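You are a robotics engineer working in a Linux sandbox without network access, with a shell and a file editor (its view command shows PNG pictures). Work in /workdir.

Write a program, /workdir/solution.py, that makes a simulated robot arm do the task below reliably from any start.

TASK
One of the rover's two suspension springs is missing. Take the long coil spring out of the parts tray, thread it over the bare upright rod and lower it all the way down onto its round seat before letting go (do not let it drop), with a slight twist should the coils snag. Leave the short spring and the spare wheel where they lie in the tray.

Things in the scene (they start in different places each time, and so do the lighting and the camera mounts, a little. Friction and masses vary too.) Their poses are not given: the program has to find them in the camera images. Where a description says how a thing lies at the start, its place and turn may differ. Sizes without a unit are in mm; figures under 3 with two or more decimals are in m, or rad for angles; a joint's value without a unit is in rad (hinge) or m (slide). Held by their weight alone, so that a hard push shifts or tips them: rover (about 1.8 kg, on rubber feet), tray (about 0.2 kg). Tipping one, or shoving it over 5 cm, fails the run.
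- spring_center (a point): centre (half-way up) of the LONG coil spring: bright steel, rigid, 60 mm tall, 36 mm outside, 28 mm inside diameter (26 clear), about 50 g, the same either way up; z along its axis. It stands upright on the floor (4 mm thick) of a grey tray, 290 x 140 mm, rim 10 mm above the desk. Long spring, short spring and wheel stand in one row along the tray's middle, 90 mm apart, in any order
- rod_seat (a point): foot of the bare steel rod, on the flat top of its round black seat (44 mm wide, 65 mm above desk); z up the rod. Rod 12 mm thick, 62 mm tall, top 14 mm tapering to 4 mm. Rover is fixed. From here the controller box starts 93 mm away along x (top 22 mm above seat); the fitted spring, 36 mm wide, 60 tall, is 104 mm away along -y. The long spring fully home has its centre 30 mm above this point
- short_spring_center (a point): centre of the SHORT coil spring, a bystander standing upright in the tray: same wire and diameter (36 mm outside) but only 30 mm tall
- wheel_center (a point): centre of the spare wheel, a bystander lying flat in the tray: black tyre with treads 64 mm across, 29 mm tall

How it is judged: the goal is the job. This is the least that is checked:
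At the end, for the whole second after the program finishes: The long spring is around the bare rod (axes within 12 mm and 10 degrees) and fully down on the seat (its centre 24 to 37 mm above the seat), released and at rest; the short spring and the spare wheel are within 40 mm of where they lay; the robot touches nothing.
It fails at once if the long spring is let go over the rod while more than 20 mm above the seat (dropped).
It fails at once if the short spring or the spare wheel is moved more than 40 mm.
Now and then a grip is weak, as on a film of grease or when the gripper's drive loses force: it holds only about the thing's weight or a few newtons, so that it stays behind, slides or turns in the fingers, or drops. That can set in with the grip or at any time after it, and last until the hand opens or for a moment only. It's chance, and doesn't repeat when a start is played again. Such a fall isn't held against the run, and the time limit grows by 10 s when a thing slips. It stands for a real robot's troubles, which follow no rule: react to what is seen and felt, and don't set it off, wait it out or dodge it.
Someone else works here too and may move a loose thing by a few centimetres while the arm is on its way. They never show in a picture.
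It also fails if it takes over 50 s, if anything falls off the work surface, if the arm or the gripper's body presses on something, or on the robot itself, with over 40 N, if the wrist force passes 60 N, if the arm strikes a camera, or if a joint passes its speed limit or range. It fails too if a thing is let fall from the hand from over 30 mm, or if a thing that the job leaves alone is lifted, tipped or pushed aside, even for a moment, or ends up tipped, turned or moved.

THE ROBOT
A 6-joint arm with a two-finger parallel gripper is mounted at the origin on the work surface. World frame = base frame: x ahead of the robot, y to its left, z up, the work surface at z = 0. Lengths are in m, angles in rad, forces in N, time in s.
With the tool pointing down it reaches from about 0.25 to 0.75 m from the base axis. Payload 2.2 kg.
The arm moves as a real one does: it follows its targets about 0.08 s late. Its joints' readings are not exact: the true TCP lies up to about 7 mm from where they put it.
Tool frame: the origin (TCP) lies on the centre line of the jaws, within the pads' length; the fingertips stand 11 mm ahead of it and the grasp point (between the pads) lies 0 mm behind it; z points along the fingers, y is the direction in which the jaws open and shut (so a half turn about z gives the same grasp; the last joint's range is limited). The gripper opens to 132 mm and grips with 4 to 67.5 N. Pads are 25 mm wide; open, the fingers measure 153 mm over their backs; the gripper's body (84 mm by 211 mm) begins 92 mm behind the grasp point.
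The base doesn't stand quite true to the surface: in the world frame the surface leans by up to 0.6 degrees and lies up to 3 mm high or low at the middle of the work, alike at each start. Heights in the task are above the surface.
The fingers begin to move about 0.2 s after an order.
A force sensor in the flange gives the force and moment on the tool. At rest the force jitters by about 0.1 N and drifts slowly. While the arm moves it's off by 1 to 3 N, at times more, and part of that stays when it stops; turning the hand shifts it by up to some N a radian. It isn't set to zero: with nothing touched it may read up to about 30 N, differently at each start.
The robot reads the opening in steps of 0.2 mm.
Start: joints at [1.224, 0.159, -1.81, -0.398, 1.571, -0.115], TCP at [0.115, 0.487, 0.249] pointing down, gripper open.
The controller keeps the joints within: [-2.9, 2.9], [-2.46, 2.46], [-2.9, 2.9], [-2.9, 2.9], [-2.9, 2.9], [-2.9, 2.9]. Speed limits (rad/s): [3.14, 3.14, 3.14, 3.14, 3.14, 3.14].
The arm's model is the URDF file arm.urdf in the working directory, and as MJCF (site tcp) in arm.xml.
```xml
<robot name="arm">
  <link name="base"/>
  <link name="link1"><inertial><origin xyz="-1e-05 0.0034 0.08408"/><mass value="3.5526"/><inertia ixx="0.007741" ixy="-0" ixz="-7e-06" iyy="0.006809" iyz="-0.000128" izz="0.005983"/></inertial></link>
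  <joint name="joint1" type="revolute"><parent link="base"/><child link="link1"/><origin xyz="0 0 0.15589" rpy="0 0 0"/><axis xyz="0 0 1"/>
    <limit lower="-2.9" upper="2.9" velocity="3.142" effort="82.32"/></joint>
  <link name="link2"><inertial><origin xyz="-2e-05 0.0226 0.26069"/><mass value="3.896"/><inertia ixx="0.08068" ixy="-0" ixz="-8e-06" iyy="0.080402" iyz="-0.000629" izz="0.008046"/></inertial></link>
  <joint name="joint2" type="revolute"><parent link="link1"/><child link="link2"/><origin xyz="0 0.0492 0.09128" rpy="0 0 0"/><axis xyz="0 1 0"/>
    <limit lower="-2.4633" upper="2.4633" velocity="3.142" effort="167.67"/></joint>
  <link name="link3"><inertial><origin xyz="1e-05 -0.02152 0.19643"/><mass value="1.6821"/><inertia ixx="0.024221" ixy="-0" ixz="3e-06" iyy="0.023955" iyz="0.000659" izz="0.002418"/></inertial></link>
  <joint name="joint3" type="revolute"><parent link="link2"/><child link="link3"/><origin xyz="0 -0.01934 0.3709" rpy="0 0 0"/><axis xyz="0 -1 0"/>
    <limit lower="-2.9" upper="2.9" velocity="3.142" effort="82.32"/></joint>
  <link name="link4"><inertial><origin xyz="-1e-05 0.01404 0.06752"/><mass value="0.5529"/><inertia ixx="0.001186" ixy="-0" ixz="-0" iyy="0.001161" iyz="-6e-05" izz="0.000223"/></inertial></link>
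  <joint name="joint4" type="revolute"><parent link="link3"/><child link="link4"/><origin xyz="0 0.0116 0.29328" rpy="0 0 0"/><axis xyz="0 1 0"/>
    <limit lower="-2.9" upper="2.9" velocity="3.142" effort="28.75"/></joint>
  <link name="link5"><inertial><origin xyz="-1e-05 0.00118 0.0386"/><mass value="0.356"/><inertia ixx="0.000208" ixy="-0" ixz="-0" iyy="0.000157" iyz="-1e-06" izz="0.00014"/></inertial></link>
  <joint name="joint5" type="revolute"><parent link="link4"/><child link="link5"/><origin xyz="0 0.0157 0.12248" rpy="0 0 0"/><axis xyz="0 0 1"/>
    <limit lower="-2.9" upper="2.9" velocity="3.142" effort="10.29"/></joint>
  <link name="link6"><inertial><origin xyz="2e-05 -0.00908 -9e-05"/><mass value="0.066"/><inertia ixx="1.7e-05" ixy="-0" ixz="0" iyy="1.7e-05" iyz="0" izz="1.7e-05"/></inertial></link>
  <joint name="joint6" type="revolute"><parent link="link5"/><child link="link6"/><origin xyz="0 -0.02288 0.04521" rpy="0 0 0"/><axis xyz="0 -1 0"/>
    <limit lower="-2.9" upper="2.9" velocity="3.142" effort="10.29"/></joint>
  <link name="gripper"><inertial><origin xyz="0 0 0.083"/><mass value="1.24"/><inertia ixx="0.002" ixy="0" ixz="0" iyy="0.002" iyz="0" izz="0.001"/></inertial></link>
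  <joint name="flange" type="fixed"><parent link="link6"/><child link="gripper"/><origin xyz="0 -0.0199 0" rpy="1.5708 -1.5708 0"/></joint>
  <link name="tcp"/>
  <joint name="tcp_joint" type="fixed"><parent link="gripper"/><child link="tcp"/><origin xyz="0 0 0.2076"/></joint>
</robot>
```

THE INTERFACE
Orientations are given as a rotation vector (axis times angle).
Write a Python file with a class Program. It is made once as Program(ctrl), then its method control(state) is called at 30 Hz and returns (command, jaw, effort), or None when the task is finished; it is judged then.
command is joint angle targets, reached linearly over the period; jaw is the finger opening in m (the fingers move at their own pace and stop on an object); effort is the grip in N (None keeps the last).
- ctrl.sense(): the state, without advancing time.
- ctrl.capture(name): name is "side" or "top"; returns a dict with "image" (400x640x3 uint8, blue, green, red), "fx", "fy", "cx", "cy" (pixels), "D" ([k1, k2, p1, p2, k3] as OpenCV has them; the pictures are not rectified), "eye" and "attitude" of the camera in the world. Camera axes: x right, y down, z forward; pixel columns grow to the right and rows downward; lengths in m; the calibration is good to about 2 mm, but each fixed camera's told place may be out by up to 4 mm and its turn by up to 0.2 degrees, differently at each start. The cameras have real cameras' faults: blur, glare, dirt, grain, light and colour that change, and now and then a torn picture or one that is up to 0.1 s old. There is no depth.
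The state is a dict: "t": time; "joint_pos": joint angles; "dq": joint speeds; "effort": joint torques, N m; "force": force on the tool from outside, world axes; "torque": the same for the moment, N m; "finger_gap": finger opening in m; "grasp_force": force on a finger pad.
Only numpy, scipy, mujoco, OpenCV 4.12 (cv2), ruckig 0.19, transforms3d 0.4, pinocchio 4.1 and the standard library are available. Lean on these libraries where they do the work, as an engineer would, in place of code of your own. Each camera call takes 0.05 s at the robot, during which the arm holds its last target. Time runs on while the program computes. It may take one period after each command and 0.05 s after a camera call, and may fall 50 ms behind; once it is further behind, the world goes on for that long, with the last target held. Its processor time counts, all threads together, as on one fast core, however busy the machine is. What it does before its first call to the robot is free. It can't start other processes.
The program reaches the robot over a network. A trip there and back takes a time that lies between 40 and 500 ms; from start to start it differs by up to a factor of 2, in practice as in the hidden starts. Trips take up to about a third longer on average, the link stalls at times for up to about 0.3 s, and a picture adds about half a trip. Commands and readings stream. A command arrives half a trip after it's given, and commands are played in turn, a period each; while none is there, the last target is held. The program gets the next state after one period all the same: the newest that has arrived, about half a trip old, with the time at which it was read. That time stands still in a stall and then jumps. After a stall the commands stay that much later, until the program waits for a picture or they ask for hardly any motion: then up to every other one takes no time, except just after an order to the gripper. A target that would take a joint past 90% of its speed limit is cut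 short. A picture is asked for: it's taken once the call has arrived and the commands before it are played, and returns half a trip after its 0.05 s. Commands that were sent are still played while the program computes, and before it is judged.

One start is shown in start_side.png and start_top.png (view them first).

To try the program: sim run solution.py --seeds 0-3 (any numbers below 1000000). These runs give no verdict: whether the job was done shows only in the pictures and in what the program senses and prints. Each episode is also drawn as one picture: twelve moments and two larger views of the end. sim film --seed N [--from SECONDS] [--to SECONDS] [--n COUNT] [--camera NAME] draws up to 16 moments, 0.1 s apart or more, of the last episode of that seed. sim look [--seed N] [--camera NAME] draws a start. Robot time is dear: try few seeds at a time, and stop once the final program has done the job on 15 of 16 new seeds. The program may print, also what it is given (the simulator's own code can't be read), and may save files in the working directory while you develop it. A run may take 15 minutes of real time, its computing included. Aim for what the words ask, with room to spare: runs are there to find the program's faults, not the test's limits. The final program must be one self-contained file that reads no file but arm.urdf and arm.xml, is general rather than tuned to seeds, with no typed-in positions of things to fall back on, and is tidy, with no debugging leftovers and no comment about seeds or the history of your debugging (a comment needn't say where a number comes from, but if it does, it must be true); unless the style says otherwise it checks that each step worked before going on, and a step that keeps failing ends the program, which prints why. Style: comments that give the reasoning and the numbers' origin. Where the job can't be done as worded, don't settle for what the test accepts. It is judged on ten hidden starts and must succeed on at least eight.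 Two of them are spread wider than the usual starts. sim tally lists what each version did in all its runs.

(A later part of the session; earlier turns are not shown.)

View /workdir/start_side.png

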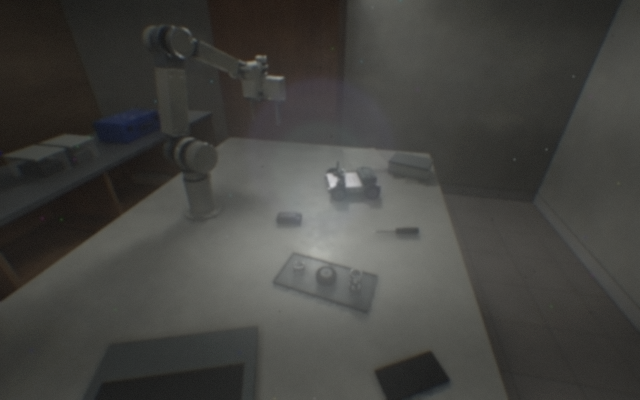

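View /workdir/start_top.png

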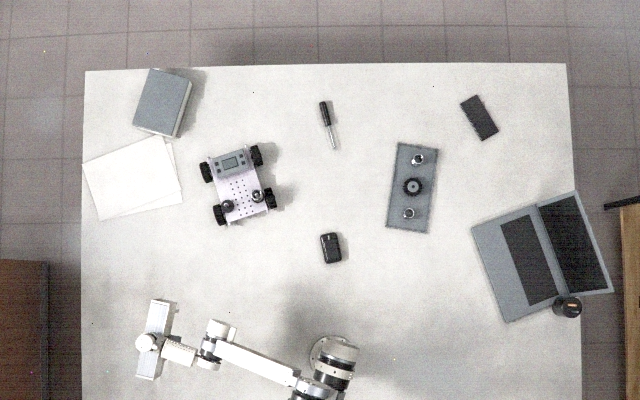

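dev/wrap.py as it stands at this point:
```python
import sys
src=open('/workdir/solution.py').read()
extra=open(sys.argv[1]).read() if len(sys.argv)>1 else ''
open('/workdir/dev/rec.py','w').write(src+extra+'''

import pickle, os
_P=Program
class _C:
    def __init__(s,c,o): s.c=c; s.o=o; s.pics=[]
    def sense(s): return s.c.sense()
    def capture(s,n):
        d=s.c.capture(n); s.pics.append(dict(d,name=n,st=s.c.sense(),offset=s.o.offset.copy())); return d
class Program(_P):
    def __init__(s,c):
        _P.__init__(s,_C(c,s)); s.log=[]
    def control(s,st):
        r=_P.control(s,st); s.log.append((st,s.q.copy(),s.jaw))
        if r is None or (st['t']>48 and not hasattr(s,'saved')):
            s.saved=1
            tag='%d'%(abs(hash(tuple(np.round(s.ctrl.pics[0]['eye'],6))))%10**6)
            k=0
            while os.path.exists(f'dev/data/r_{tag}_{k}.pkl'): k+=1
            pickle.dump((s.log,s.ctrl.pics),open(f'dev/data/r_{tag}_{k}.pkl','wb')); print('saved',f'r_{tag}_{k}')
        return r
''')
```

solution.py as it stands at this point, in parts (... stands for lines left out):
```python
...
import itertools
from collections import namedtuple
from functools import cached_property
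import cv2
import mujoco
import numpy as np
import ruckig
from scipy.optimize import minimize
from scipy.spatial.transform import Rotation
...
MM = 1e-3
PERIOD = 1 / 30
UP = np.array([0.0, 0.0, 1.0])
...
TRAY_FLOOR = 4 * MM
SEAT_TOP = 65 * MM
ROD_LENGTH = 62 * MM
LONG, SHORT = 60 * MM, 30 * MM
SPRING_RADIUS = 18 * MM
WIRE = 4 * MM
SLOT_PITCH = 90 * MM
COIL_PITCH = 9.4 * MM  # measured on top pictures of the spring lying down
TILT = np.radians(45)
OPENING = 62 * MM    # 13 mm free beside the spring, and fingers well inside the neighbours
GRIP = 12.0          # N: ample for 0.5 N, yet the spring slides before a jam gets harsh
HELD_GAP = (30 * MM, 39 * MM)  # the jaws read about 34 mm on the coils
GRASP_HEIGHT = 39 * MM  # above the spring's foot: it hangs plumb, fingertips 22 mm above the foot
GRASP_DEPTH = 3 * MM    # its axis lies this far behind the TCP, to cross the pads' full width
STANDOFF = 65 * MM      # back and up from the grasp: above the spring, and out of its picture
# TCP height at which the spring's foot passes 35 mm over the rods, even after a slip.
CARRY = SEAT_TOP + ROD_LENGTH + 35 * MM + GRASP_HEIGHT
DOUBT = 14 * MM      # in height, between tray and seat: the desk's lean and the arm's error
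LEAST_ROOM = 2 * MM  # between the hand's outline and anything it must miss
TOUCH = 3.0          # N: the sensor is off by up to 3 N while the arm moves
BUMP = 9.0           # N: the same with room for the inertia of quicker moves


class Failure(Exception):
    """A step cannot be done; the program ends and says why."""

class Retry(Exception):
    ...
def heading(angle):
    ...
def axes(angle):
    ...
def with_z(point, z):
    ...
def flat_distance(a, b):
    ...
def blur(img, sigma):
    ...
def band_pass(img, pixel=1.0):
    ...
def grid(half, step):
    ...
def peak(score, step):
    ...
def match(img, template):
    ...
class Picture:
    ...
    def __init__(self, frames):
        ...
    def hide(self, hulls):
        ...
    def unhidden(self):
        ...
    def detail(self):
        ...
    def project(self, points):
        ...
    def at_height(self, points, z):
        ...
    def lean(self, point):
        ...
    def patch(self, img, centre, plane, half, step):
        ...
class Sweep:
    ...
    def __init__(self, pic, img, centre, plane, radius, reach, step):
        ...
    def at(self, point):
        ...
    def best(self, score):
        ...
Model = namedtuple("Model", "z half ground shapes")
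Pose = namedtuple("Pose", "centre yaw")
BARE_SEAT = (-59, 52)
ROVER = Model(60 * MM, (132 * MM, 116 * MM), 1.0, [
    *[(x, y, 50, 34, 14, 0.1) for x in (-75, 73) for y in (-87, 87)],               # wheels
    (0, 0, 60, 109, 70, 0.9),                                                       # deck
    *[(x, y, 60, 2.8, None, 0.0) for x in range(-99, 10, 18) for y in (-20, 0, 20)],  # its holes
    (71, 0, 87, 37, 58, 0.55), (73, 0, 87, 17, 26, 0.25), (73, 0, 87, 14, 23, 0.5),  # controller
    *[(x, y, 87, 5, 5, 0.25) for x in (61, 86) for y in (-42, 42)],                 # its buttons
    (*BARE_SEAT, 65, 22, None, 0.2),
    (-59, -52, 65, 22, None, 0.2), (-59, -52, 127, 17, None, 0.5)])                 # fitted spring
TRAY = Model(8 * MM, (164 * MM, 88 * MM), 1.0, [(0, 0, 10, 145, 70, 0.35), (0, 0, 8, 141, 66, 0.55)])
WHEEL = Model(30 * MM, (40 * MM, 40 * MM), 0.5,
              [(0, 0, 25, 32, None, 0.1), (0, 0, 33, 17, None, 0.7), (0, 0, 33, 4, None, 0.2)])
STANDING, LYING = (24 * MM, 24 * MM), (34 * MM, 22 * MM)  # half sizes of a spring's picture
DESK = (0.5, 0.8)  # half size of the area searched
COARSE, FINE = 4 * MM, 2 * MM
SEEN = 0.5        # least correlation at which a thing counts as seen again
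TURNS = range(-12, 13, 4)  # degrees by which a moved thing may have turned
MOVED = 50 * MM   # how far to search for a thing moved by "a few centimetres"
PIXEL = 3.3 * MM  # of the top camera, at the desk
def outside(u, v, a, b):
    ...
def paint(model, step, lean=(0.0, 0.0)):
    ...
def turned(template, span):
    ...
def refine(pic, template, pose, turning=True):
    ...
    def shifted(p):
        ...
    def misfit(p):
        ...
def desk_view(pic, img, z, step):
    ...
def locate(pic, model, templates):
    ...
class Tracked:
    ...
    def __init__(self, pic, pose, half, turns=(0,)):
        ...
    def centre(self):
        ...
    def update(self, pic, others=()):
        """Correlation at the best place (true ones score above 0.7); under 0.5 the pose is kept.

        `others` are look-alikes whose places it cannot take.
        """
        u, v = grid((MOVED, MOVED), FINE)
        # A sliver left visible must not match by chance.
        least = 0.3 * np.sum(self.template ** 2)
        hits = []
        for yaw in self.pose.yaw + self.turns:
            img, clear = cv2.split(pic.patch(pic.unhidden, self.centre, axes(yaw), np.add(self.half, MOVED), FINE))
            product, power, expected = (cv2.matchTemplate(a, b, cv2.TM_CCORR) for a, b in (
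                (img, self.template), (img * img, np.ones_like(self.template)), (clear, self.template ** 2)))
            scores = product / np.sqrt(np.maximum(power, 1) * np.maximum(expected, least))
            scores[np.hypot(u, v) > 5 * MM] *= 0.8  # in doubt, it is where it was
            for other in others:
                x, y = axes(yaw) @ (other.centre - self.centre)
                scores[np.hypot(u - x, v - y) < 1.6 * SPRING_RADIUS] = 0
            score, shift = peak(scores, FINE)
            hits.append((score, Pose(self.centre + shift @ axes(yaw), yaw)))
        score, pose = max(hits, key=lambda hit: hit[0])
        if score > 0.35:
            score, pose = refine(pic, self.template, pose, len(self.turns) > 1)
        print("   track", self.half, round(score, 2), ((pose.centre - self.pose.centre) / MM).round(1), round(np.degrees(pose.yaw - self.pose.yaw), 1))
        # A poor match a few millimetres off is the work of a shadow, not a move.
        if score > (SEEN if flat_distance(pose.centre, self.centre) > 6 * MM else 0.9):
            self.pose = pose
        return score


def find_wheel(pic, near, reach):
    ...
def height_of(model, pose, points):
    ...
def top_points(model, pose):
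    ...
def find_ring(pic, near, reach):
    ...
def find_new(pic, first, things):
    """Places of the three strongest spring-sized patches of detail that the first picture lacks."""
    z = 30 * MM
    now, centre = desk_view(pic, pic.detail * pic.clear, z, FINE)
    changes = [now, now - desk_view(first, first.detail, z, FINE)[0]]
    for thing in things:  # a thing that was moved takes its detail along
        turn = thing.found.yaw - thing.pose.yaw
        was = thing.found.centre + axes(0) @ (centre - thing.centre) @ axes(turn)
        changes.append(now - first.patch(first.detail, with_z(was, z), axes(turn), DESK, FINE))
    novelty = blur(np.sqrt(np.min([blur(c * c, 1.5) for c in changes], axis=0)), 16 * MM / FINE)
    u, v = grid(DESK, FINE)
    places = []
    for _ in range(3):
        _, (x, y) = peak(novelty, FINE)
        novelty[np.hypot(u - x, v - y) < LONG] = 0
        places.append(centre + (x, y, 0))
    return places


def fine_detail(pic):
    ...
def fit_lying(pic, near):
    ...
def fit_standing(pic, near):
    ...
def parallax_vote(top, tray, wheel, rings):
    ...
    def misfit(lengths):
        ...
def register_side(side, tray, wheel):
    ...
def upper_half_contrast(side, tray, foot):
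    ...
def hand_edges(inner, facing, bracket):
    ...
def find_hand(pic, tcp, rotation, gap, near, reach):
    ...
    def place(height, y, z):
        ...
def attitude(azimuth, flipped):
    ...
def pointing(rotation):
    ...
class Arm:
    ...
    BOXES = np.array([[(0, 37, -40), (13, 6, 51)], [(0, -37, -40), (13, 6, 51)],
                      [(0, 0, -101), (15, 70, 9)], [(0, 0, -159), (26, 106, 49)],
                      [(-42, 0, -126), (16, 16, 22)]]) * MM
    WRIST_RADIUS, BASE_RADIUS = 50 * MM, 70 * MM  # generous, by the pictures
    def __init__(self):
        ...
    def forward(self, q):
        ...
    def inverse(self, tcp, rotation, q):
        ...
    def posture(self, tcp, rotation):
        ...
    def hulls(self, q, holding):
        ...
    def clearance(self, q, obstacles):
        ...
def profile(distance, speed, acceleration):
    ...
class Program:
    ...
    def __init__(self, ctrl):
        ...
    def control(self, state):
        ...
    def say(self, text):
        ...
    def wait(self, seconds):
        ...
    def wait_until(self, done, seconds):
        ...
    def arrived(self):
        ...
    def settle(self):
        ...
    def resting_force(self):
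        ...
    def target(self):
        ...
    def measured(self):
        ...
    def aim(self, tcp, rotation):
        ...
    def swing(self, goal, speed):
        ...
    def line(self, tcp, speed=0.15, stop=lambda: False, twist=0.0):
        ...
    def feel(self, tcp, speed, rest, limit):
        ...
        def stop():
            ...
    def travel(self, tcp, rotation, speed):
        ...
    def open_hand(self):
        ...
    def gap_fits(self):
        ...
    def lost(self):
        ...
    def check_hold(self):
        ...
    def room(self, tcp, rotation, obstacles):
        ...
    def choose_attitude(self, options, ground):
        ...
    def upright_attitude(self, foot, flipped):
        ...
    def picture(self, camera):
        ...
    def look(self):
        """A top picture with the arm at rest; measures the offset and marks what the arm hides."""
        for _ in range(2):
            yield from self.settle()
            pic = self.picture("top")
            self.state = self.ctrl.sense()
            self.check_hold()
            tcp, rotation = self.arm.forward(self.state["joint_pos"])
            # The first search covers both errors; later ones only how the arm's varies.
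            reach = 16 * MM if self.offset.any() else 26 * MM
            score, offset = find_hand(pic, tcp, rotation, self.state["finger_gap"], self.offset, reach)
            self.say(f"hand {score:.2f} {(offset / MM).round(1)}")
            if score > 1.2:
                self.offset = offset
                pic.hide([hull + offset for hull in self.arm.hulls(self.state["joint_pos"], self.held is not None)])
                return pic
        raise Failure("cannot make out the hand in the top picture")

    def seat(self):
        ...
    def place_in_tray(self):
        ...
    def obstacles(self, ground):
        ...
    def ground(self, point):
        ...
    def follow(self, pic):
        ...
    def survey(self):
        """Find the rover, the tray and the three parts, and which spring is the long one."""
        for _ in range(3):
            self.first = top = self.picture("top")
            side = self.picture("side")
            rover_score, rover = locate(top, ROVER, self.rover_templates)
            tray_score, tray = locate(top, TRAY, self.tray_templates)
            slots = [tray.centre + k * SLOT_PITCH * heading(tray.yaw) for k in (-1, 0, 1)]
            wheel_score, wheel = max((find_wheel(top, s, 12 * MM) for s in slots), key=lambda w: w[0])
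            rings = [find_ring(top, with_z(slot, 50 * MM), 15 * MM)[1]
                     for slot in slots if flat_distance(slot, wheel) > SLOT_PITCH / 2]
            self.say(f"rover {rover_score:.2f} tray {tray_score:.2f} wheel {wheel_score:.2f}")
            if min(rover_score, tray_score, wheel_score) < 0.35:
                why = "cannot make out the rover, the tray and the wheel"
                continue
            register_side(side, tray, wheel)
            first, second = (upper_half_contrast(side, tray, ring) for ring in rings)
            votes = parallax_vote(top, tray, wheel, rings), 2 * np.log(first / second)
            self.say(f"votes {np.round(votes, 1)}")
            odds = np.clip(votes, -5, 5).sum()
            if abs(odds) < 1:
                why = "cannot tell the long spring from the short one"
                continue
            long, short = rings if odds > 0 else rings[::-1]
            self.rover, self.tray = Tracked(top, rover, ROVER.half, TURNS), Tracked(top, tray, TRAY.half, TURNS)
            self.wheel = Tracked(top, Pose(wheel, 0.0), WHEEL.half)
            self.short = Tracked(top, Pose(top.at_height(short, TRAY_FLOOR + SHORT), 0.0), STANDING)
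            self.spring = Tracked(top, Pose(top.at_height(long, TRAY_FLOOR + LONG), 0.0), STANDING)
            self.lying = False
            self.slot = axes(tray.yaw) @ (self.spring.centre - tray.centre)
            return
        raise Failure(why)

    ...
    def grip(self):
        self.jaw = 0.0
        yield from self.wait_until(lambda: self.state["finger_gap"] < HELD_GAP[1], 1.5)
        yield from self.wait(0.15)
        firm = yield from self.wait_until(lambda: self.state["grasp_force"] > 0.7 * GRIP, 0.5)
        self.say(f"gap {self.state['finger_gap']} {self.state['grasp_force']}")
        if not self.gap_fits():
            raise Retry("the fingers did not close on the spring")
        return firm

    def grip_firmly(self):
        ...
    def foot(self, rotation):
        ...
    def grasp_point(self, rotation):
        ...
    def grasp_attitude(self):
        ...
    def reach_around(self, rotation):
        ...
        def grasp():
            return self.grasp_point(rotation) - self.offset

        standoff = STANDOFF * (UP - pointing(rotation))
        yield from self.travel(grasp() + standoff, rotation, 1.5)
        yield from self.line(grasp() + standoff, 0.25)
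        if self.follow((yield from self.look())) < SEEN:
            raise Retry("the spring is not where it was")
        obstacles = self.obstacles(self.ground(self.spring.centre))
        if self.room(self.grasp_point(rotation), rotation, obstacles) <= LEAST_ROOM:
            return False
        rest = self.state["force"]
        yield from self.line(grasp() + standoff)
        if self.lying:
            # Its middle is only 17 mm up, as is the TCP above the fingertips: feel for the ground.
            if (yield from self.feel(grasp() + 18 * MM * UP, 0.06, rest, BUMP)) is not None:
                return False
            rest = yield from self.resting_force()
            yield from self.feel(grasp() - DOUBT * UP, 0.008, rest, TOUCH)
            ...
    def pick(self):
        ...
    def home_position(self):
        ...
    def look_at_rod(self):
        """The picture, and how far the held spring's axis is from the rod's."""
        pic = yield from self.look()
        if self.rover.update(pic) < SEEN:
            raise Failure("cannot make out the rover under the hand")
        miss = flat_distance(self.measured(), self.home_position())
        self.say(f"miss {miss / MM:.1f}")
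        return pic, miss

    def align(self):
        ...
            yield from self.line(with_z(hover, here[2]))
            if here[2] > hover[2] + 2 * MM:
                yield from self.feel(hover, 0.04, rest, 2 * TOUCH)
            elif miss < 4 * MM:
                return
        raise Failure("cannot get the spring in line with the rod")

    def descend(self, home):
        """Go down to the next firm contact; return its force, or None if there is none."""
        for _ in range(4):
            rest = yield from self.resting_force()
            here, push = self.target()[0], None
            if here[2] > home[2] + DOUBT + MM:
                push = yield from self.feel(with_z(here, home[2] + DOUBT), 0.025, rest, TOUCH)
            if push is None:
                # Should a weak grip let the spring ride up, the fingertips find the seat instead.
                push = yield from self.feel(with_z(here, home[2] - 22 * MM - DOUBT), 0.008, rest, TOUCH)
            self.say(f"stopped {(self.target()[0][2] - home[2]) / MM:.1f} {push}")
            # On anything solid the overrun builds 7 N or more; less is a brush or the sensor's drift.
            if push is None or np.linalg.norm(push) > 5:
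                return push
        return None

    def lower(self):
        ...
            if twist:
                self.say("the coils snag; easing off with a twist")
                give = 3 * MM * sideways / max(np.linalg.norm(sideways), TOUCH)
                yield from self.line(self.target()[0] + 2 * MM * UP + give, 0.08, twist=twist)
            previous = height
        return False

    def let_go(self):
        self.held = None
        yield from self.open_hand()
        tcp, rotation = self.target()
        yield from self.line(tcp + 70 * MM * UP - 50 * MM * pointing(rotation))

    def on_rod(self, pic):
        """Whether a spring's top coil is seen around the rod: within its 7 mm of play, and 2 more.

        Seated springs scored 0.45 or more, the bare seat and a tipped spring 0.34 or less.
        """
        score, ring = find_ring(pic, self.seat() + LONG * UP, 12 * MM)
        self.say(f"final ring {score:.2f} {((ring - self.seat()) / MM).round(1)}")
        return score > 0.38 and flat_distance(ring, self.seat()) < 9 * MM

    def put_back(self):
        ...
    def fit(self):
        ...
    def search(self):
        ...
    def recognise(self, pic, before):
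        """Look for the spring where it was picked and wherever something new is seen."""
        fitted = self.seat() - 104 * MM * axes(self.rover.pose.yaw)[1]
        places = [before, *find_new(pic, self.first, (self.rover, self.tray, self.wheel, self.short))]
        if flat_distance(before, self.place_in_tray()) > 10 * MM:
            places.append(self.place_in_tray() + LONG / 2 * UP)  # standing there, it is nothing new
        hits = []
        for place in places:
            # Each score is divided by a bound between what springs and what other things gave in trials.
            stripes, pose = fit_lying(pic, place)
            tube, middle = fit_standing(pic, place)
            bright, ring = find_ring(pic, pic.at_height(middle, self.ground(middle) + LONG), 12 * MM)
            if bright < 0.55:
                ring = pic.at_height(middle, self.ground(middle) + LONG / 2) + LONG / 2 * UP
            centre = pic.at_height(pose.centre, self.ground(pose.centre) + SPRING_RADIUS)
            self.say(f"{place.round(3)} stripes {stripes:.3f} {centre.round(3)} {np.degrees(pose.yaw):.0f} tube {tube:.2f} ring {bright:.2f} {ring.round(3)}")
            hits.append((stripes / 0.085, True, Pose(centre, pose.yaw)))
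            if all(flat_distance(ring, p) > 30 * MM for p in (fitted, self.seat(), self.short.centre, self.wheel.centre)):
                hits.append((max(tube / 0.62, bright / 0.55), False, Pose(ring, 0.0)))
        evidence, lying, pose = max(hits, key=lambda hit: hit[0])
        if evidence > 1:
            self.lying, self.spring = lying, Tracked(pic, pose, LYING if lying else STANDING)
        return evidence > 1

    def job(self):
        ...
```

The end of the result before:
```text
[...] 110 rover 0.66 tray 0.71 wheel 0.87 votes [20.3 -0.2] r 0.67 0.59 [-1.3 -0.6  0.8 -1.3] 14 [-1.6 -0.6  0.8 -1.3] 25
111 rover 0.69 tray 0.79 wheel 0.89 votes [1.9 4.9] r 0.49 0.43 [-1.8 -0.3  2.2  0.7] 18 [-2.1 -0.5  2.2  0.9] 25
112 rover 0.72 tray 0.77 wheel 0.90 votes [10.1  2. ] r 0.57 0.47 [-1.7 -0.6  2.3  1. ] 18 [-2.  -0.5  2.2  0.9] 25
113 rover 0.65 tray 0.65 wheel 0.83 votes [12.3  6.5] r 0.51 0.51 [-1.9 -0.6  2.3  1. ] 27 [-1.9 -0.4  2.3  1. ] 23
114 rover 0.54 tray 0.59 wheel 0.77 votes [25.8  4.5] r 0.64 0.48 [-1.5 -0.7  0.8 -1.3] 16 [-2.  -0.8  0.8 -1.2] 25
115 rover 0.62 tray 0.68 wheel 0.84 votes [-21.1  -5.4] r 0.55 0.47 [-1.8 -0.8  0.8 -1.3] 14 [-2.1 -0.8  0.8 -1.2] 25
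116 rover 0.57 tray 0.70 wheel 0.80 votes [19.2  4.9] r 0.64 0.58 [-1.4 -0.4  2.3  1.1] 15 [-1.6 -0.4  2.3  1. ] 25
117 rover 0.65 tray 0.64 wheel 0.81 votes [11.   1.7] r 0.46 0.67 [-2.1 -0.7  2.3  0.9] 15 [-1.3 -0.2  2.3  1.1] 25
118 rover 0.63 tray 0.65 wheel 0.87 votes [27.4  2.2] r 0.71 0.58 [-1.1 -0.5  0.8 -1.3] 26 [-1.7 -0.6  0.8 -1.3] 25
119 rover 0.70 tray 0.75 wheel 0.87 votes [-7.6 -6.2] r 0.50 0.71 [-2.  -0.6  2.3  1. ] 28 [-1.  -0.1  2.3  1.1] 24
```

```bash
cd /workdir; python - <<'E'
s=open('solution.py').read()
def cut(a,b,new):
    global s
    i=s.index(a); j=s.index(b,i) if b else len(s); s=s[:i]+new+s[j:]
def rep(a,b,n=1):
    global s
    assert s.count(a)==n,(s.count(a),a); s=s.replace(a,b)
cut("    def descend(","    def let_go",'''    def descend(self, home, rest):
        """Go down to the next contact; return its force, or None if there is none."""
        here, push = self.target()[0], None
        if here[2] > home[2] + DOUBT + MM:
            push = yield from self.feel(with_z(here, home[2] + DOUBT), 0.025, rest, TOUCH)
        if push is None:
            # Should a weak grip let the spring ride up, the fingertips find the seat 25 mm further down.
            push = yield from self.feel(with_z(here, home[2] - 25 * MM - DOUBT), CREEP, rest, TOUCH)
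        return push

    def lower(self):
        """Thread the spring down until it stands on the seat; False if it will not go."""
        home, aimed_at = self.home_position(), self.seat()
        free = rest = yield from self.resting_force()
        snags, previous, doubted = 0, np.inf, False
        while snags < 6:
            push = yield from self.descend(home, rest)
            if push is None:
                return False
            height = self.target()[0][2] - home[2]
            sideways = with_z(push, 0)
            self.say(f"stopped {height / MM:.1f} {push}")
            # On anything solid the overrun builds 7 N or more. A faint push may be the
            # sensor's drift, and counts only if it comes again after a new zero.
            doubted = not doubted and np.linalg.norm(push) < 5 and np.linalg.norm(sideways) < 2
            if not doubted:
                # A spring that has slid down in the fingers meets the seat early, and a twist
                # gains nothing there. One caught on the rod's taper is 48 mm up or more.
                slid = height < 48 * MM - DOUBT and previous - height < 2 * MM
                stands = (height < DOUBT or slid) and push[2] > np.linalg.norm(sideways)
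                if stands or snags == 0:
                    pic, miss = yield from self.look_at_rod()
                    if flat_distance(aimed_at, self.seat()) > 4 * MM:
                        return False
                    # Anywhere but at the planned spot, it has to be seen around the rod.
                    if stands and ((height < DOUBT and miss < 5 * MM) or self.on_rod(pic)):
                        yield from self.bed_down(free)
                        return True
                self.say(f"snagged {height / MM:.0f} mm above the seat; giving way with a twist")
                twist = np.radians(20 * (-1) ** snags if snags else 10)  # 10 degrees either way
                give = 3.5 * MM * sideways / np.linalg.norm(push)
                yield from self.line(self.target()[0] + 2 * MM * UP + give, 0.1, twist=twist)
                snags, previous = snags + 1, height
            rest = yield from self.resting_force()
        return False

    def bed_down(self, free):
        """If the spring slid in the fingers on contact, backing off has lifted it: put it down again."""
        yield from self.line(self.target()[0] - 8 * MM * UP, CREEP, lambda: (self.state["force"] - free)[2] > 2)

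''')
rep("        while snags < 6:\n","        for _ in range(8):\n")
rep("grasp() - DOUBT * UP, 0.008,","grasp() - DOUBT * UP, CREEP,")
rep("TOUCH = 3.0 ","CREEP = 0.008        # m/s: with 0.3 s of delay, a contact then peaks at 10 to 20 N\nTOUCH = 3.0 ")
rep("odds = np.clip(votes, -5, 5).sum()","odds = np.clip(votes[0], -8, 8) + np.clip(votes[1], -5, 5)")
rep("    u, v = grid(DESK, FINE)\n    places = []","    u, v = grid(DESK, FINE)\n    novelty[np.hypot(centre[0] + u, centre[1] + v) > 0.85] = 0  # out of reach\n    places = []")
open('solution.py','w').write(s)
E
python dev/wrap.py dev/faults.py; timeout 3000 sim run dev/rec.py --seeds 10-12 | grep -v "track \|drawn\|hand "
```

```text
seed 10: ran (33.02 s, 1.57 s of it while the program computed)
  peaks (forces smoothed over 0.04 s; joint_speed as a share of its limit): {'wrist_N': 23.24, 'joint_speed': 0.48}
  printed:
      0.0 s  rover 0.70 tray 0.68 wheel 0.87
      0.0 s  votes [-6.5 -1.2]
     11.0 s  gap 0.034776 11.999986788723618
    FAULT slid
     15.1 s  miss 1.4
     17.7 s  miss 1.1
     21.8 s  stopped 23.1 [-3.57895073  1.01451081 23.35017416]
     23.7 s  miss 2.8
     23.7 s  snagged 23 mm above the seat; giving way with a twist
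     26.4 s  stopped 21.7 [-4.05306538  1.41250701 24.20984693]
     28.3 s  miss 1.5
     28.3 s  final ring 0.44 [ 0.6  1.4 60. ]
     31.5 s  final ring 0.82 [-0.4  1.6 60. ]
     31.5 s  the long spring is on its seat
    saved r_893683_2
seed 11: ran (34.93 s, 1.72 s of it while the program computed)
  peaks (forces smoothed over 0.04 s; joint_speed as a share of its limit): {'wrist_N': 9.23, 'joint_speed': 0.48}
  printed:
      0.0 s  rover 0.72 tray 0.70 wheel 0.85
      0.0 s  votes [9.6 5.9]
     10.2 s  gap 0.034587 11.999378678483481
    FAULT off
     14.1 s  miss 3.2
     16.5 s  miss 0.2
     19.4 s  stopped 47.3 [ 3.22436976  3.40969074 -2.56611639]
     20.3 s  miss 0.8
     20.3 s  snagged 47 mm above the seat; giving way with a twist
     25.6 s  stopped 6.0 [1.81647013 2.97038398 0.6684362 ]
     25.6 s  snagged 6 mm above the seat; giving way with a twist
     28.9 s  stopped 1.9 [-1.71726324  1.66965522 10.60571446]
     30.6 s  miss 7.9
     30.6 s  final ring 0.67 [ 0.4 -4.6 60. ]
     33.4 s  final ring 0.92 [ 0.6 -3.4 60. ]
     33.4 s  the long spring is on its seat
    saved r_109986_2
seed 12: ran (39.88 s, 1.63 s of it while the program computed)
  peaks (forces smoothed over 0.04 s; joint_speed as a share of its limit): {'wrist_N': 10.59, 'joint_speed': 0.47}
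  printed:
      0.0 s  rover 0.67 tray 0.65 wheel 0.84
      0.0 s  votes [4.6 0.9]
      9.6 s  gap 0.034398000000000005 11.977786764550729
    FAULT far
     13.7 s  miss 3.5
     15.9 s  miss 0.3
     18.0 s  stopped 62.8 [-0.32882517 -0.78151053  5.38149562]
     18.9 s  miss 0.5
     18.9 s  snagged 63 mm above the seat; giving way with a twist
     21.7 s  stopped 55.1 [ 3.03496947 -2.90796018 -0.44760149]
     21.7 s  snagged 55 mm above the seat; giving way with a twist
     25.6 s  stopped 27.4 [ 2.98938311 -4.0005666   0.15327046]
     25.6 s  snagged 27 mm above the seat; giving way with a twist
     30.1 s  stopped 5.5 [ 1.15483627 -4.2795931   1.95016662]
     30.1 s  snagged 6 mm above the seat; giving way with a twist
     33.6 s  stopped 2.8 [-1.71586095 -1.84877106 11.16701761]
     35.2 s  miss 10.9
     35.2 s  final ring 0.60 [ 3.4  6.1 60. ]
     38.3 s  final ring 0.81 [ 3.4  0.9 60. ]
     38.3 s  the long spring is on its seat
    saved r_33601_2
3 run
```

```bash
cd /workdir; python - <<'E'
import re
s=open('solution.py').read()
L=s.split('\n')
drop=('print("   track"','self.say(f"hand ','self.say(f"rover {','self.say(f"votes','self.say(f"gap','self.say(f"miss','self.say(f"stopped {height','self.say(f"final ring','self.say(f"{place.round')
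L=[l for l in L if not l.strip().startswith(drop)]
open('solution.py','w').write('\n'.join(L))
E
sed -n '1,/^class Program/p' solution.py; awk 'length>110{print FILENAME": "FNR": "length}' solution.py
```

```text
"""Take the long spring out of the tray and thread it over the rover's bare rod.

The top camera's stated pose may be some 12 mm out at the desk and the arm's
readings 7 mm, while the spring clears the rod by only 7 mm all round. So the
hand grips at 45 degrees: its body then leaves fingers and spring in the top
camera's view, the hand is measured in the same picture as its target, and
both errors cancel. The wrist force finds the seat.

Positions are as the top camera sees them ("seen") unless they are called
"arm" positions, which are the arm's own: seen = arm + offset.
"""
import itertools
from collections import namedtuple
from functools import cached_property

import cv2
import mujoco
import numpy as np
import ruckig
from scipy.optimize import minimize
from scipy.spatial.transform import Rotation

cv2.setNumThreads(1)  # all threads count against the processor time

MM = 1e-3
PERIOD = 1 / 30
UP = np.array([0.0, 0.0, 1.0])

# Sizes from the task description.
TRAY_FLOOR = 4 * MM
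SEAT_TOP = 65 * MM
ROD_LENGTH = 62 * MM
LONG, SHORT = 60 * MM, 30 * MM
SPRING_RADIUS = 18 * MM
WIRE = 4 * MM
SLOT_PITCH = 90 * MM

COIL_PITCH = 9.4 * MM  # measured on top pictures of the spring lying down

TILT = np.radians(45)
OPENING = 62 * MM    # 13 mm free beside the spring, and fingers well inside the neighbours
GRIP = 12.0          # N: ample for 0.5 N, yet the spring slides before a jam gets harsh
HELD_GAP = (30 * MM, 39 * MM)  # the jaws read about 34 mm on the coils
GRASP_HEIGHT = 39 * MM  # above the spring's foot: it hangs plumb, fingertips 22 mm above the foot
GRASP_DEPTH = 3 * MM    # its axis lies this far behind the TCP, to cross the pads' full width
STANDOFF = 65 * MM      # back and up from the grasp: above the spring, and out of its picture
# TCP height at which the spring's foot passes 35 mm over the rods, even after a slip.
CARRY = SEAT_TOP + ROD_LENGTH + 35 * MM + GRASP_HEIGHT
DOUBT = 14 * MM      # in height, between tray and seat: the desk's lean and the arm's error
LEAST_ROOM = 2 * MM  # between the hand's outline and anything it must miss
CREEP = 0.008        # m/s: with 0.3 s of delay, a contact then peaks at 10 to 20 N
TOUCH = 3.0          # N: the sensor is off by up to 3 N while the arm moves
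BUMP = 9.0           # N: the same with room for the inertia of quicker moves


class Failure(Exception):
    """A step cannot be done; the program ends and says why."""


class Retry(Exception):
    """The spring is not in the hand as it should be; find it and pick it anew."""


def heading(angle):
    return np.array([np.cos(angle), np.sin(angle), 0.0])


def axes(angle):
    return np.array([heading(angle), heading(angle + np.pi / 2)])


def with_z(point, z):
    return np.array([point[0], point[1], z])


def flat_distance(a, b):
    return np.hypot(a[0] - b[0], a[1] - b[1])


# ---------------------------------------------------------------- pictures

def blur(img, sigma):
    return cv2.GaussianBlur(img, (0, 0), sigma)


def band_pass(img, pixel=1.0):
    """Keep detail of one to a few camera pixels; drop grain, shading and glare."""
    return blur(img, 0.6 * pixel) - blur(img, 3.0 * pixel)


def grid(half, step):
    return np.meshgrid(*(step * np.arange(-round(h / step), round(h / step) + 1) for h in half))


def peak(score, step):
    """Best value of a score map and where it lies from the map's centre."""
    _, best, _, at = cv2.minMaxLoc(score)
    return best, (np.array(at) - (np.array(score.shape[::-1]) - 1) / 2) * step


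def match(img, template):
    return cv2.matchTemplate(img, template, cv2.TM_CCOEFF_NORMED)


class Picture:
    """The median of a few frames, which outvotes a torn or stale one."""

    def __init__(self, frames):
        images = np.array([f["image"] for f in frames], np.float32)
        level = images.mean(axis=(1, 2, 3), keepdims=True)
        self.bgr = np.median(images * (level.mean() / level), axis=0)
        self.grey = self.bgr.mean(axis=2)
        f = frames[0]
        self.eye = np.array(f["eye"])
        self.rotation = Rotation.from_rotvec(f["attitude"]).as_matrix()
        self.focal = np.array([f["fx"], f["fy"]])
        self.centre = np.array([f["cx"], f["cy"]])
        self.lens = f["D"]
        self.clear = np.ones_like(self.grey)

    def hide(self, hulls):
        """Mark what these convex bodies cover, with two pixels to spare."""
        for points in hulls:
            cv2.fillConvexPoly(self.clear, cv2.convexHull(np.round(self.project(points)).astype(np.int32)), 0)
        self.clear = cv2.erode(self.clear, np.ones((5, 5)))

    @cached_property
    def unhidden(self):
        return cv2.merge([self.detail * self.clear, self.clear])

    @cached_property
    def detail(self):
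        """Band-passed grey at unit local contrast; plain areas stay near zero."""
        h = band_pass(self.grey)
        return h / np.sqrt(blur(h * h, 6) + (0.03 * blur(self.grey, 8)) ** 2 + 1)

    def project(self, points):
        """OpenCV's lens model, without the Jacobians that make projectPoints slow."""
        c = (points - self.eye) @ self.rotation
        x, y = c[..., 0] / c[..., 2], c[..., 1] / c[..., 2]
        k1, k2, p1, p2, k3 = self.lens
        r2 = x * x + y * y
        radial = 1 + r2 * (k1 + r2 * (k2 + r2 * k3))
        u = x * radial + 2 * p1 * x * y + p2 * (r2 + 2 * x * x)
        v = y * radial + 2 * p2 * x * y + p1 * (r2 + 2 * y * y)
        return np.stack([u, v], axis=-1) * self.focal + self.centre

    def at_height(self, points, z):
        """Where the lines of sight through the points reach height z."""
        ray = points - self.eye
        return self.eye + ray * (z - self.eye[2]) / ray[..., 2:]

    def lean(self, point):
        """How far a thing here seems to move sideways per unit of extra height."""
        return (self.at_height(point + UP * MM, point[2]) - point) / MM

    def patch(self, img, centre, plane, half, step):
        """The image resampled on a metric grid in a plane."""
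        u, v = grid(half, step)
        pixels = self.project(centre + u[..., None] * plane[0] + v[..., None] * plane[1])
        return cv2.remap(img, pixels.astype(np.float32), None, cv2.INTER_CUBIC,
                         borderMode=cv2.BORDER_REPLICATE)


class Sweep:
    """A level patch, read at points that are all shifted by up to `reach` together."""

    def __init__(self, pic, img, centre, plane, radius, reach, step):
        self.pic, self.centre, self.plane, self.step = pic, centre, plane, step
        self.img = pic.patch(img, centre, plane, (radius + reach,) * 2, step)
        self.size = (2 * round(reach / step) + 1,) * 2

    def at(self, point):
        uv = self.plane @ (self.pic.at_height(point, self.centre[2]) - self.centre)
        return cv2.getRectSubPix(self.img, self.size, tuple(uv / self.step + len(self.img) // 2))

    def best(self, score):
        fine = 4
        score = cv2.resize(score.astype(np.float32), None, fx=fine, fy=fine, interpolation=cv2.INTER_CUBIC)
        value, shift = peak(score, self.step / fine)
        return value, shift @ self.plane


# ------------------------------------------------------ rover, tray, wheel

# A model is a stack of flat shapes seen from above, in mm:
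# (x, y, z of the top, half length or radius, half width or None for a disc, grey).
# What the task does not state was measured on averaged top pictures.
Model = namedtuple("Model", "z half ground shapes")
Pose = namedtuple("Pose", "centre yaw")

BARE_SEAT = (-59, 52)
ROVER = Model(60 * MM, (132 * MM, 116 * MM), 1.0, [
    *[(x, y, 50, 34, 14, 0.1) for x in (-75, 73) for y in (-87, 87)],               # wheels
    (0, 0, 60, 109, 70, 0.9),                                                       # deck
    *[(x, y, 60, 2.8, None, 0.0) for x in range(-99, 10, 18) for y in (-20, 0, 20)],  # its holes
    (71, 0, 87, 37, 58, 0.55), (73, 0, 87, 17, 26, 0.25), (73, 0, 87, 14, 23, 0.5),  # controller
    *[(x, y, 87, 5, 5, 0.25) for x in (61, 86) for y in (-42, 42)],                 # its buttons
    (*BARE_SEAT, 65, 22, None, 0.2),
    (-59, -52, 65, 22, None, 0.2), (-59, -52, 127, 17, None, 0.5)])                 # fitted spring
TRAY = Model(8 * MM, (164 * MM, 88 * MM), 1.0, [(0, 0, 10, 145, 70, 0.35), (0, 0, 8, 141, 66, 0.55)])
WHEEL = Model(30 * MM, (40 * MM, 40 * MM), 0.5,
              [(0, 0, 25, 32, None, 0.1), (0, 0, 33, 17, None, 0.7), (0, 0, 33, 4, None, 0.2)])
STANDING, LYING = (24 * MM, 24 * MM), (34 * MM, 22 * MM)  # half sizes of a spring's picture
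DESK = (0.5, 0.8)  # half size of the area searched
COARSE, FINE = 4 * MM, 2 * MM
SEEN = 0.5        # least correlation at which a thing counts as seen again
TURNS = range(-12, 13, 4)  # degrees by which a moved thing may have turned
MOVED = 50 * MM   # how far to search for a thing moved by "a few centimetres"
PIXEL = 3.3 * MM  # of the top camera, at the desk


def outside(u, v, a, b):
    """Signed distance to a disc (b is None) or a box."""
    return np.hypot(u, v) - a * MM if b is None else np.maximum(abs(u) - a * MM, abs(v) - b * MM)


def paint(model, step, lean=(0.0, 0.0)):
    """The model as Picture.detail would show it, with each shape's parallax."""
    u, v = grid(model.half, step)
    img = np.full(u.shape, model.ground)
    for x, y, z, a, b, grey in model.shapes:
        rise = z * MM - model.z
        edge = outside(u - x * MM - lean[0] * rise, v - y * MM - lean[1] * rise, a, b)
        img += (grey - img) * np.clip(0.5 - edge / step, 0, 1)
    return band_pass(img.astype(np.float32), PIXEL / step)


def turned(template, span):
    """The template at every fourth degree up to span."""
    middle = (np.array(template.shape[::-1]) - 1) / 2
    n = int(np.hypot(*template.shape)) // 2
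    copies = []
    for degrees in range(0, span, 4):
        warp = cv2.getRotationMatrix2D(tuple(middle), -degrees, 1)
        warp[:, 2] += n - middle
        copies.append((np.radians(degrees), cv2.warpAffine(template, warp, (2 * n + 1,) * 2)))
    return copies


def refine(pic, template, pose, turning=True):
    """The pose nearby that correlates best with the template, where the arm hides nothing."""
    half = np.array(template.shape[::-1]) // 2 * FINE

    def shifted(p):
        return Pose(pose.centre + with_z(p, 0), pose.yaw + (p[2] if turning else 0))

    def misfit(p):
        centre, yaw = shifted(p)
        img, clear = cv2.split(pic.patch(pic.unhidden, centre, axes(yaw), half, FINE))
        return -np.sum(img * template) / np.sqrt(np.sum(img * img) * np.sum(clear * template ** 2) + 1e-6)

    steps = np.diag([FINE, FINE, 0.03] if turning else [FINE, FINE])
    fit = minimize(misfit, 0 * steps[0], method="Nelder-Mead",
                   options={"initial_simplex": np.vstack([0 * steps[0], steps]), "xatol": 3e-4, "fatol": 1e-3})
    return -fit.fun, shifted(fit.x)


def desk_view(pic, img, z, step):
    """The desk ahead of the robot, a little beyond its reach, and that view's centre."""
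    centre = np.array([0.5, 0.0, z])
    return pic.patch(img, centre, axes(0), DESK, step), centre


def locate(pic, model, templates):
    img, centre = desk_view(pic, pic.detail, model.z, COARSE)
    hits = [(*peak(cv2.matchTemplate(img, t, cv2.TM_CCORR), COARSE), yaw) for yaw, t in templates]
    _, shift, yaw = max(hits, key=lambda hit: hit[0])
    centre = centre + with_z(shift, 0)
    return refine(pic, paint(model, FINE, axes(yaw) @ pic.lean(centre)), Pose(centre, yaw))


class Tracked:
    """A thing that someone may move, followed by how it looked when it was found.

    That holds up far better under the hand's shadow than the drawn models do.
    """

    def __init__(self, pic, pose, half, turns=(0,)):
        self.found = self.pose = pose
        self.half, self.turns = half, np.radians(turns)
        self.template = pic.patch(pic.detail, pose.centre, axes(pose.yaw), half, FINE)

    @property
    def centre(self):
        return self.pose.centre

    def update(self, pic, others=()):
        """Correlation at the best place (true ones score above 0.7); under 0.5 the pose is kept.

        `others` are look-alikes whose places it cannot take.
        """
        u, v = grid((MOVED, MOVED), FINE)
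        # A sliver left visible must not match by chance.
        least = 0.3 * np.sum(self.template ** 2)
        hits = []
        for yaw in self.pose.yaw + self.turns:
            img, clear = cv2.split(pic.patch(pic.unhidden, self.centre, axes(yaw), np.add(self.half, MOVED), FINE))
            product, power, expected = (cv2.matchTemplate(a, b, cv2.TM_CCORR) for a, b in (
                (img, self.template), (img * img, np.ones_like(self.template)), (clear, self.template ** 2)))
            scores = product / np.sqrt(np.maximum(power, 1) * np.maximum(expected, least))
            scores[np.hypot(u, v) > 5 * MM] *= 0.8  # in doubt, it is where it was
            for other in others:
                x, y = axes(yaw) @ (other.centre - self.centre)
                scores[np.hypot(u - x, v - y) < 1.6 * SPRING_RADIUS] = 0
            score, shift = peak(scores, FINE)
            hits.append((score, Pose(self.centre + shift @ axes(yaw), yaw)))
        score, pose = max(hits, key=lambda hit: hit[0])
        if score > 0.35:
            score, pose = refine(pic, self.template, pose, len(self.turns) > 1)
        # A poor match a few millimetres off is the work of a shadow, not a move.
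        if score > (SEEN if flat_distance(pose.centre, self.centre) > 6 * MM else 0.9):
            self.pose = pose
        return score


def find_wheel(pic, near, reach):
    near, step = with_z(near, WHEEL.z), MM / 2
    img = pic.patch(pic.detail, near, axes(0), np.add(WHEEL.half, reach), step)
    score, shift = peak(match(img, paint(WHEEL, step, pic.lean(near))), step)
    return score, near + with_z(shift, 0)


def height_of(model, pose, points):
    """Height of the model's upper surface at these places; zero beside it."""
    u, v = axes(pose.yaw) @ (points - pose.centre).T
    return np.max([z * MM * (outside(u - x * MM, v - y * MM, a, b) < 3 * MM)
                   for x, y, z, a, b, _ in model.shapes], axis=0)


def top_points(model, pose):
    """Points on the model's upper surface, as obstacles for the hand."""
    u, v = grid(model.half, 6 * MM)
    points = pose.centre + np.c_[u.ravel(), v.ravel()] @ axes(pose.yaw)
    points[:, 2] = height_of(model, pose, points)
    return points[points[:, 2] > 0]


# ----------------------------------------------------------------- springs

def find_ring(pic, near, reach):
    """Score and centre of an upright spring's top coil: a thin ring, brighter than either side.

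    Each of the 36 spokes saturates, so that a glint cannot pull the centre aside.
    """
    sweep = Sweep(pic, pic.grey, near, axes(0), SPRING_RADIUS + WIRE, reach, MM)
    scale = 0.2 * np.median(sweep.img) + 1
    score = 0
    for angle in np.linspace(0, 2 * np.pi, 36, endpoint=False):
        inner, wire, outer = (sweep.at(near + (SPRING_RADIUS + k * WIRE) * heading(angle))
                              for k in (-1.5, -0.5, 0.5))
        score += (np.tanh((wire - inner) / scale) + np.tanh((wire - outer) / scale)) / 72
    value, shift = sweep.best(score)
    return value, near + shift


def find_new(pic, first, things):
    """Places of the three strongest spring-sized patches of detail that the first picture lacks."""
    z = 30 * MM
    now, centre = desk_view(pic, pic.detail * pic.clear, z, FINE)
    changes = [now, now - desk_view(first, first.detail, z, FINE)[0]]
    for thing in things:  # a thing that was moved takes its detail along
        turn = thing.found.yaw - thing.pose.yaw
        was = thing.found.centre + axes(0) @ (centre - thing.centre) @ axes(turn)
        changes.append(now - first.patch(first.detail, with_z(was, z), axes(turn), DESK, FINE))
    novelty = blur(np.sqrt(np.min([blur(c * c, 1.5) for c in changes], axis=0)), 16 * MM / FINE)
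    u, v = grid(DESK, FINE)
    novelty[np.hypot(centre[0] + u, centre[1] + v) > 0.85] = 0  # out of reach
    places = []
    for _ in range(3):
        _, (x, y) = peak(novelty, FINE)
        novelty[np.hypot(u - x, v - y) < LONG] = 0
        places.append(centre + (x, y, 0))
    return places


def fine_detail(pic):
    """Contrast at the scale of the wire, too fine for a shadow to have much of it."""
    return (blur(pic.grey, 0.4) - blur(pic.grey, 1.2)) / (blur(pic.grey, 6) + 10)


def fit_lying(pic, near):
    """Score and pose of a lying spring: a 60 x 36 mm patch of stripes across its axis."""
    half, reach = (40 * MM, 26 * MM), 24 * MM
    u, v = grid(half, MM)
    body = ((abs(u) < LONG / 2) & (abs(v) < SPRING_RADIUS)).astype(np.float32)
    detail, hits = fine_detail(pic), []
    for yaw in np.radians(np.arange(0, 180, 5)):
        img = pic.patch(detail, near, axes(yaw), np.add(half, reach), MM)
        img = np.tanh(img / (2 * img.std()))
        # Stripes keep their phase along the spring, but not across it, where they curve.
        phase = 2 * np.pi * MM / COIL_PITCH * np.arange(img.shape[1], dtype=np.float32)
        stripes = np.hypot(*(cv2.blur(img * wave(phase), (54, 11)) for wave in (np.cos, np.sin)))
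        stripes = cv2.blur(stripes, (1, 25))[len(u) // 2:-(len(u) // 2), len(u.T) // 2:-(len(u.T) // 2)]
        outline = match(blur(abs(img), 2), body)
        score, shift = peak(outline * stripes, MM)
        hits.append((score, Pose(near + shift @ axes(yaw), yaw)))
    return max(hits, key=lambda hit: hit[0])


def fit_standing(pic, near):
    """Score and middle of a standing spring on any background: a tube seen nearly end on."""
    half, reach = (28 * MM, 28 * MM), 24 * MM
    u, v = grid(half, MM)
    lean = pic.lean(near)
    tube = np.max([abs(np.hypot(u - lean[0] * z, v - lean[1] * z) - 16 * MM) < 3 * MM
                   for z in np.linspace(-LONG / 2, LONG / 2, 7)], axis=0)
    img = pic.patch(fine_detail(pic), near, axes(0), np.add(half, reach), MM)
    score, shift = peak(match(blur(abs(np.tanh(img / (2 * img.std()))), 2), blur(tube.astype(np.float32), 2)), MM)
    return score, near + with_z(shift, 0)


def parallax_vote(top, tray, wheel, rings):
    """Log odds that the first of two springs is the long one, from the top view.

    The three parts stand in one row at a known pitch, and a taller one's top
    seems 3 to 6 mm further from the camera. Centres are good to about 1.2 mm.
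    """
    def misfit(lengths):
        feet = [wheel] + [top.at_height(r, TRAY_FLOOR + h) for r, h in zip(rings, lengths)]
        along, across = axes(tray.yaw) @ (np.array(feet) - tray.centre).T
        along -= SLOT_PITCH * np.round(along / SLOT_PITCH)
        return 3 * (along.var() + across.var()) / (2 * (1.2 * MM) ** 2)

    return misfit((SHORT, LONG)) - misfit((LONG, SHORT))


def register_side(side, tray, wheel):
    """Shift the side camera's principal point until it agrees with the top one on the tray."""
    half, fine, reach = np.array([80, 56]), 4, 10  # pixels; both cameras' errors make up to about 8
    middle = np.round(side.project(tray.centre))
    img = np.ones(2 * fine * half[::-1], np.float32)
    box = np.array([(1, 1), (1, -1), (-1, -1), (-1, 1)])
    disc = np.array([heading(a) for a in np.linspace(0, 2 * np.pi, 16)])
    for centre, outline, heights, grey in (
            (tray.centre, box * (145, 70) @ axes(tray.yaw), (0, 10), 0.3),
            (tray.centre, box * (141, 66) @ axes(tray.yaw), (9,), 0.55),
            (wheel, 30 * disc, (6, 30), 0.2), (wheel, 16 * disc, (33,), 0.6)):
        points = np.vstack([with_z(centre, z * MM) + outline * MM for z in heights])
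        pixels = np.round((side.project(points) - middle + half + 0.5) * fine - 0.5)
        cv2.fillConvexPoly(img, cv2.convexHull(pixels.astype(np.int32)), grey)
    template = band_pass(blur(cv2.resize(img, 2 * half, interpolation=cv2.INTER_AREA), 1))
    window = cv2.getRectSubPix(side.detail, 2 * (half + reach), tuple(middle - 0.5))
    side.centre = side.centre + peak(match(window, template), 1)[1]


def upper_half_contrast(side, tray, foot):
    """How much the side view shows where only a long spring would reach."""
    centre = with_z(foot, 50 * MM)
    ray = centre - side.eye
    level = np.hypot(*ray[:2])
    slope = -ray[2] / level
    # Rows run along the tray, so that the background, rim included, is alike within each.
    along = heading(tray.yaw)
    along /= along @ np.cross(ray, UP) / level
    half, step = (36 * MM, 60 * MM), 2 * MM
    u, v = grid(half, step)
    img = side.patch(blur(side.grey, 0.8), centre, (along, UP), half, step)
    behind = side.at_height(centre + u[..., None] * along + v[..., None] * UP, TRAY.z)
    past_end = abs((behind - tray.centre) @ heading(tray.yaw)) - 145 * MM
    far_wall = np.sqrt(np.clip(SPRING_RADIUS ** 2 - u * u, 0, None))
    height = centre[2] + v + (u * (along @ ray) / level - far_wall) * slope - TRAY_FLOOR
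    upper = (abs(u) < SPRING_RADIUS) & (height > SHORT + 8 * MM) & (height < LONG)
    excess = [0.0]
    for zone in (past_end < -14 * MM, past_end > 12 * MM):  # either side of the tray's blurred end
        flank = zone & (abs(u) > 23 * MM)
        low = np.where(flank, img, np.inf).min(axis=1, keepdims=True)
        high = np.where(flank, img, -np.inf).max(axis=1, keepdims=True)
        excess.extend((img - np.clip(img, low, high))[upper & zone & (flank.sum(axis=1) > 2)[:, None]])
    return np.sqrt(np.mean(np.square(excess))) + 0.005 * img.mean()


# -------------------------------------------------------------------- hand

def hand_edges(inner, facing, bracket):
    """Straight edges of the hand as pairs of (height, y, z): mm in the tool frame, with
    the height along whichever of +x and -x faces up. Measured on averaged top pictures.

    `inner` is half the jaw gap and `facing` the side of y that the camera sees.
    """
    edges = [((26, y, z), (26, y + 25, z)) for z in (-110, -209) for y in (-100, -75, 50, 75)]  # body
    edges += [((26, -105 * facing, z), (26, -105 * facing, z + 40)) for z in (-200, -160)]
    for side in (-1, 1):
        outline = 0 if side == facing else 12.5  # the finger's flank shows on one side only
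        for z0, z1 in ((9, -20), (-20, -50), (-50, -80)):
            edges.append(tuple((outline, side * (inner + 8 - 0.04 * z), z) for z in (z0, z1)))
        edges += [((12.5, side * (inner + 1), 11), (12.5, side * (inner + 7), 11)),      # fingertip
                  ((12.5, side * (inner + 16), -85), (12.5, side * (inner + 36), -85))]  # carriage
    if bracket:
        edges += [((29, -12, -147), (29, 8, -147)), ((55, -12, -106), (55, 9, -106)),
                  ((29, -14.5, -145), (29, -14.5, -130)), ((32, -15, -126), (50, -15, -109)),
                  *[((32, y, -190), (34, y, -150)) for y in (13, 17.5)]]                 # its cable
    return edges


def find_hand(pic, tcp, rotation, gap, near, reach):
    """Score and the offset (seen - arm) of the hand, searched within reach of `near`.

    Edges count whichever side is brighter, as the hand passes over both desk and black parts.
    """
    centre = tcp + near
    plane = np.array([pointing(rotation), rotation[:, 1]])
    top = np.sign(rotation[2, 0])
    facing = np.sign(rotation[:, 1] @ (pic.eye - centre))
    inner = gap / MM / 2
    edges = hand_edges(inner, facing, bracket=top < 0)

    def place(height, y, z):
        return centre + rotation @ (top * height, y, z) * MM

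    grey = Sweep(pic, pic.grey, centre, plane, 190 * MM, reach, MM)
    scale = 0.03 * np.median(grey.img) + 1
    score = 0
    for ends in edges:
        a, b = (pic.at_height(place(*end), centre[2]) for end in ends)
        across = np.cross(b - a, UP) / np.linalg.norm(b - a) * 2 * MM
        contrast = np.mean([grey.at(p + across) - grey.at(p - across) for p in np.linspace(a, b, 8)], axis=0)
        score += np.log1p(abs(contrast) / scale) / len(edges)

    # The pads are the only thin orange things about.
    blue, _, red = cv2.split(pic.bgr)
    orange = Sweep(pic, band_pass((red - blue) / (red + blue + 10)), centre, plane, 80 * MM, reach, MM)
    pads = np.mean([orange.at(place(12.5 if side == facing else 4, side * (inner + 1), z))
                    for side in (-1, 1) for z in range(-45, 9, 4)], axis=0)
    score += 0.7 * pads / max(pads.max(), 0.02)
    value, shift = grey.best(blur(score, 1.2))  # blurred: a groove doubles the body's front edge
    return value, near + shift


def attitude(azimuth, flipped):
    """Fingers pointing down and towards azimuth; the body's bracket is on top unless flipped."""
    z = heading(azimuth) * np.sin(TILT) - UP * np.cos(TILT)
    y = heading(azimuth + np.pi / 2) * (-1 if flipped else 1)
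    return np.c_[np.cross(y, z), y, z]


def pointing(rotation):
    """The level direction in which the fingers point."""
    return with_z(rotation[:, 2], 0) / np.sin(TILT)


class Arm:
    # Centres and half sizes in mm, tool frame, with the jaws at OPENING: two fingers,
    # their carriages, the body and its bracket (from the task and from top pictures).
    BOXES = np.array([[(0, 37, -40), (13, 6, 51)], [(0, -37, -40), (13, 6, 51)],
                      [(0, 0, -101), (15, 70, 9)], [(0, 0, -159), (26, 106, 49)],
                      [(-42, 0, -126), (16, 16, 22)]]) * MM
    WRIST_RADIUS, BASE_RADIUS = 50 * MM, 70 * MM  # generous, by the pictures

    def __init__(self):
        self.model = mujoco.MjModel.from_xml_path("arm.xml")
        self.data = mujoco.MjData(self.model)

    def forward(self, q):
        self.data.qpos[:] = q
        mujoco.mj_kinematics(self.model, self.data)
        return self.data.site_xpos[0].copy(), self.data.site_xmat[0].reshape(3, 3).copy()

    def inverse(self, tcp, rotation, q):
        """Damped Newton steps from q; None if the pose is out of reach or of the joints' range."""
        q, jacobian = q.copy(), np.zeros((6, 6))
        for _ in range(40):
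            p, r = self.forward(q)
            error = np.r_[tcp - p, Rotation.from_matrix(rotation @ r.T).as_rotvec()]
            if abs(error).max() < 1e-5:
                q[5] = (q[5] + np.pi) % (2 * np.pi) - np.pi
                return q if np.all(abs(q) < self.model.jnt_range[:, 1] - 0.03) else None
            mujoco.mj_comPos(self.model, self.data)
            mujoco.mj_jacSite(self.model, self.data, jacobian[:3], jacobian[3:], 0)
            step = np.linalg.solve(jacobian.T @ jacobian + 1e-5 * np.eye(6), jacobian.T @ error)
            q += step * min(1, 0.4 / abs(step).max())
        return None

    def posture(self, tcp, rotation):
        """The solution with elbow up and wrist as at the start."""
        bearing = np.arctan2(tcp[1], tcp[0])
        roll = np.arctan2(rotation[1, 1], rotation[0, 1]) + np.pi / 2 - bearing
        return self.inverse(tcp, rotation, np.array([bearing, 0.4, -1.6, -0.43, np.pi / 2, -roll]))

    def hulls(self, q, holding):
        """Convex bodies that together cover hand, spring and arm."""
        tcp, rotation = self.forward(q)
        corners = np.array(list(itertools.product((-1, 1), repeat=3)))
        boxes = [tcp + (centre + half * corners) @ rotation.T for centre, half in self.BOXES]
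        if holding:
            boxes.append(tcp + (np.array([0, 0, -30]) + np.array([25, 32, 60]) * corners) * MM @ rotation.T)
        joints = [p + self.WRIST_RADIUS * corners for p in self.data.xpos[2:]]
        return boxes + [np.vstack(pair) for pair in zip(joints, joints[1:])]

    def clearance(self, q, obstacles):
        """Least distance of hand and wrist from the points, and of the wrist from desk and base."""
        tcp, rotation = self.forward(q)
        local = (obstacles - tcp) @ rotation
        beyond = np.maximum(abs(local[:, None] - self.BOXES[:, 0]) - self.BOXES[:, 1], 0)
        joints = self.data.xpos[4:7]
        wrist = min(np.linalg.norm(obstacles[:, None] - joints, axis=2).min(), joints[:, 2].min(),
                    np.hypot(joints[:, 0], joints[:, 1]).min() - self.BASE_RADIUS)
        return min(np.linalg.norm(beyond, axis=2).min(), wrist - self.WRIST_RADIUS)


def profile(distance, speed, acceleration):
    """Fractions of the way, one per period, for a jerk-limited move from rest to rest."""
    request, trajectory = ruckig.InputParameter(1), ruckig.Trajectory(1)
    distance = max(distance, 1e-6)
    request.target_position = [distance]
    request.max_velocity, request.max_acceleration = [speed], [acceleration]
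    request.max_jerk = [6 * acceleration]
    ruckig.Ruckig(1).calculate(request, trajectory)
    times = np.linspace(0, trajectory.duration, int(trajectory.duration / PERIOD) + 2)
    return [trajectory.at_time(t)[0][0] / distance for t in times[1:]]


# --------------------------------------------------------------------- job

class Program:
solution.py: 255: 111
solution.py: 298: 115
solution.py: 409: 114
solution.py: 811: 116
solution.py: 843: 118
solution.py: 872: 112
solution.py: 1038: 112
solution.py: 1121: 122
```

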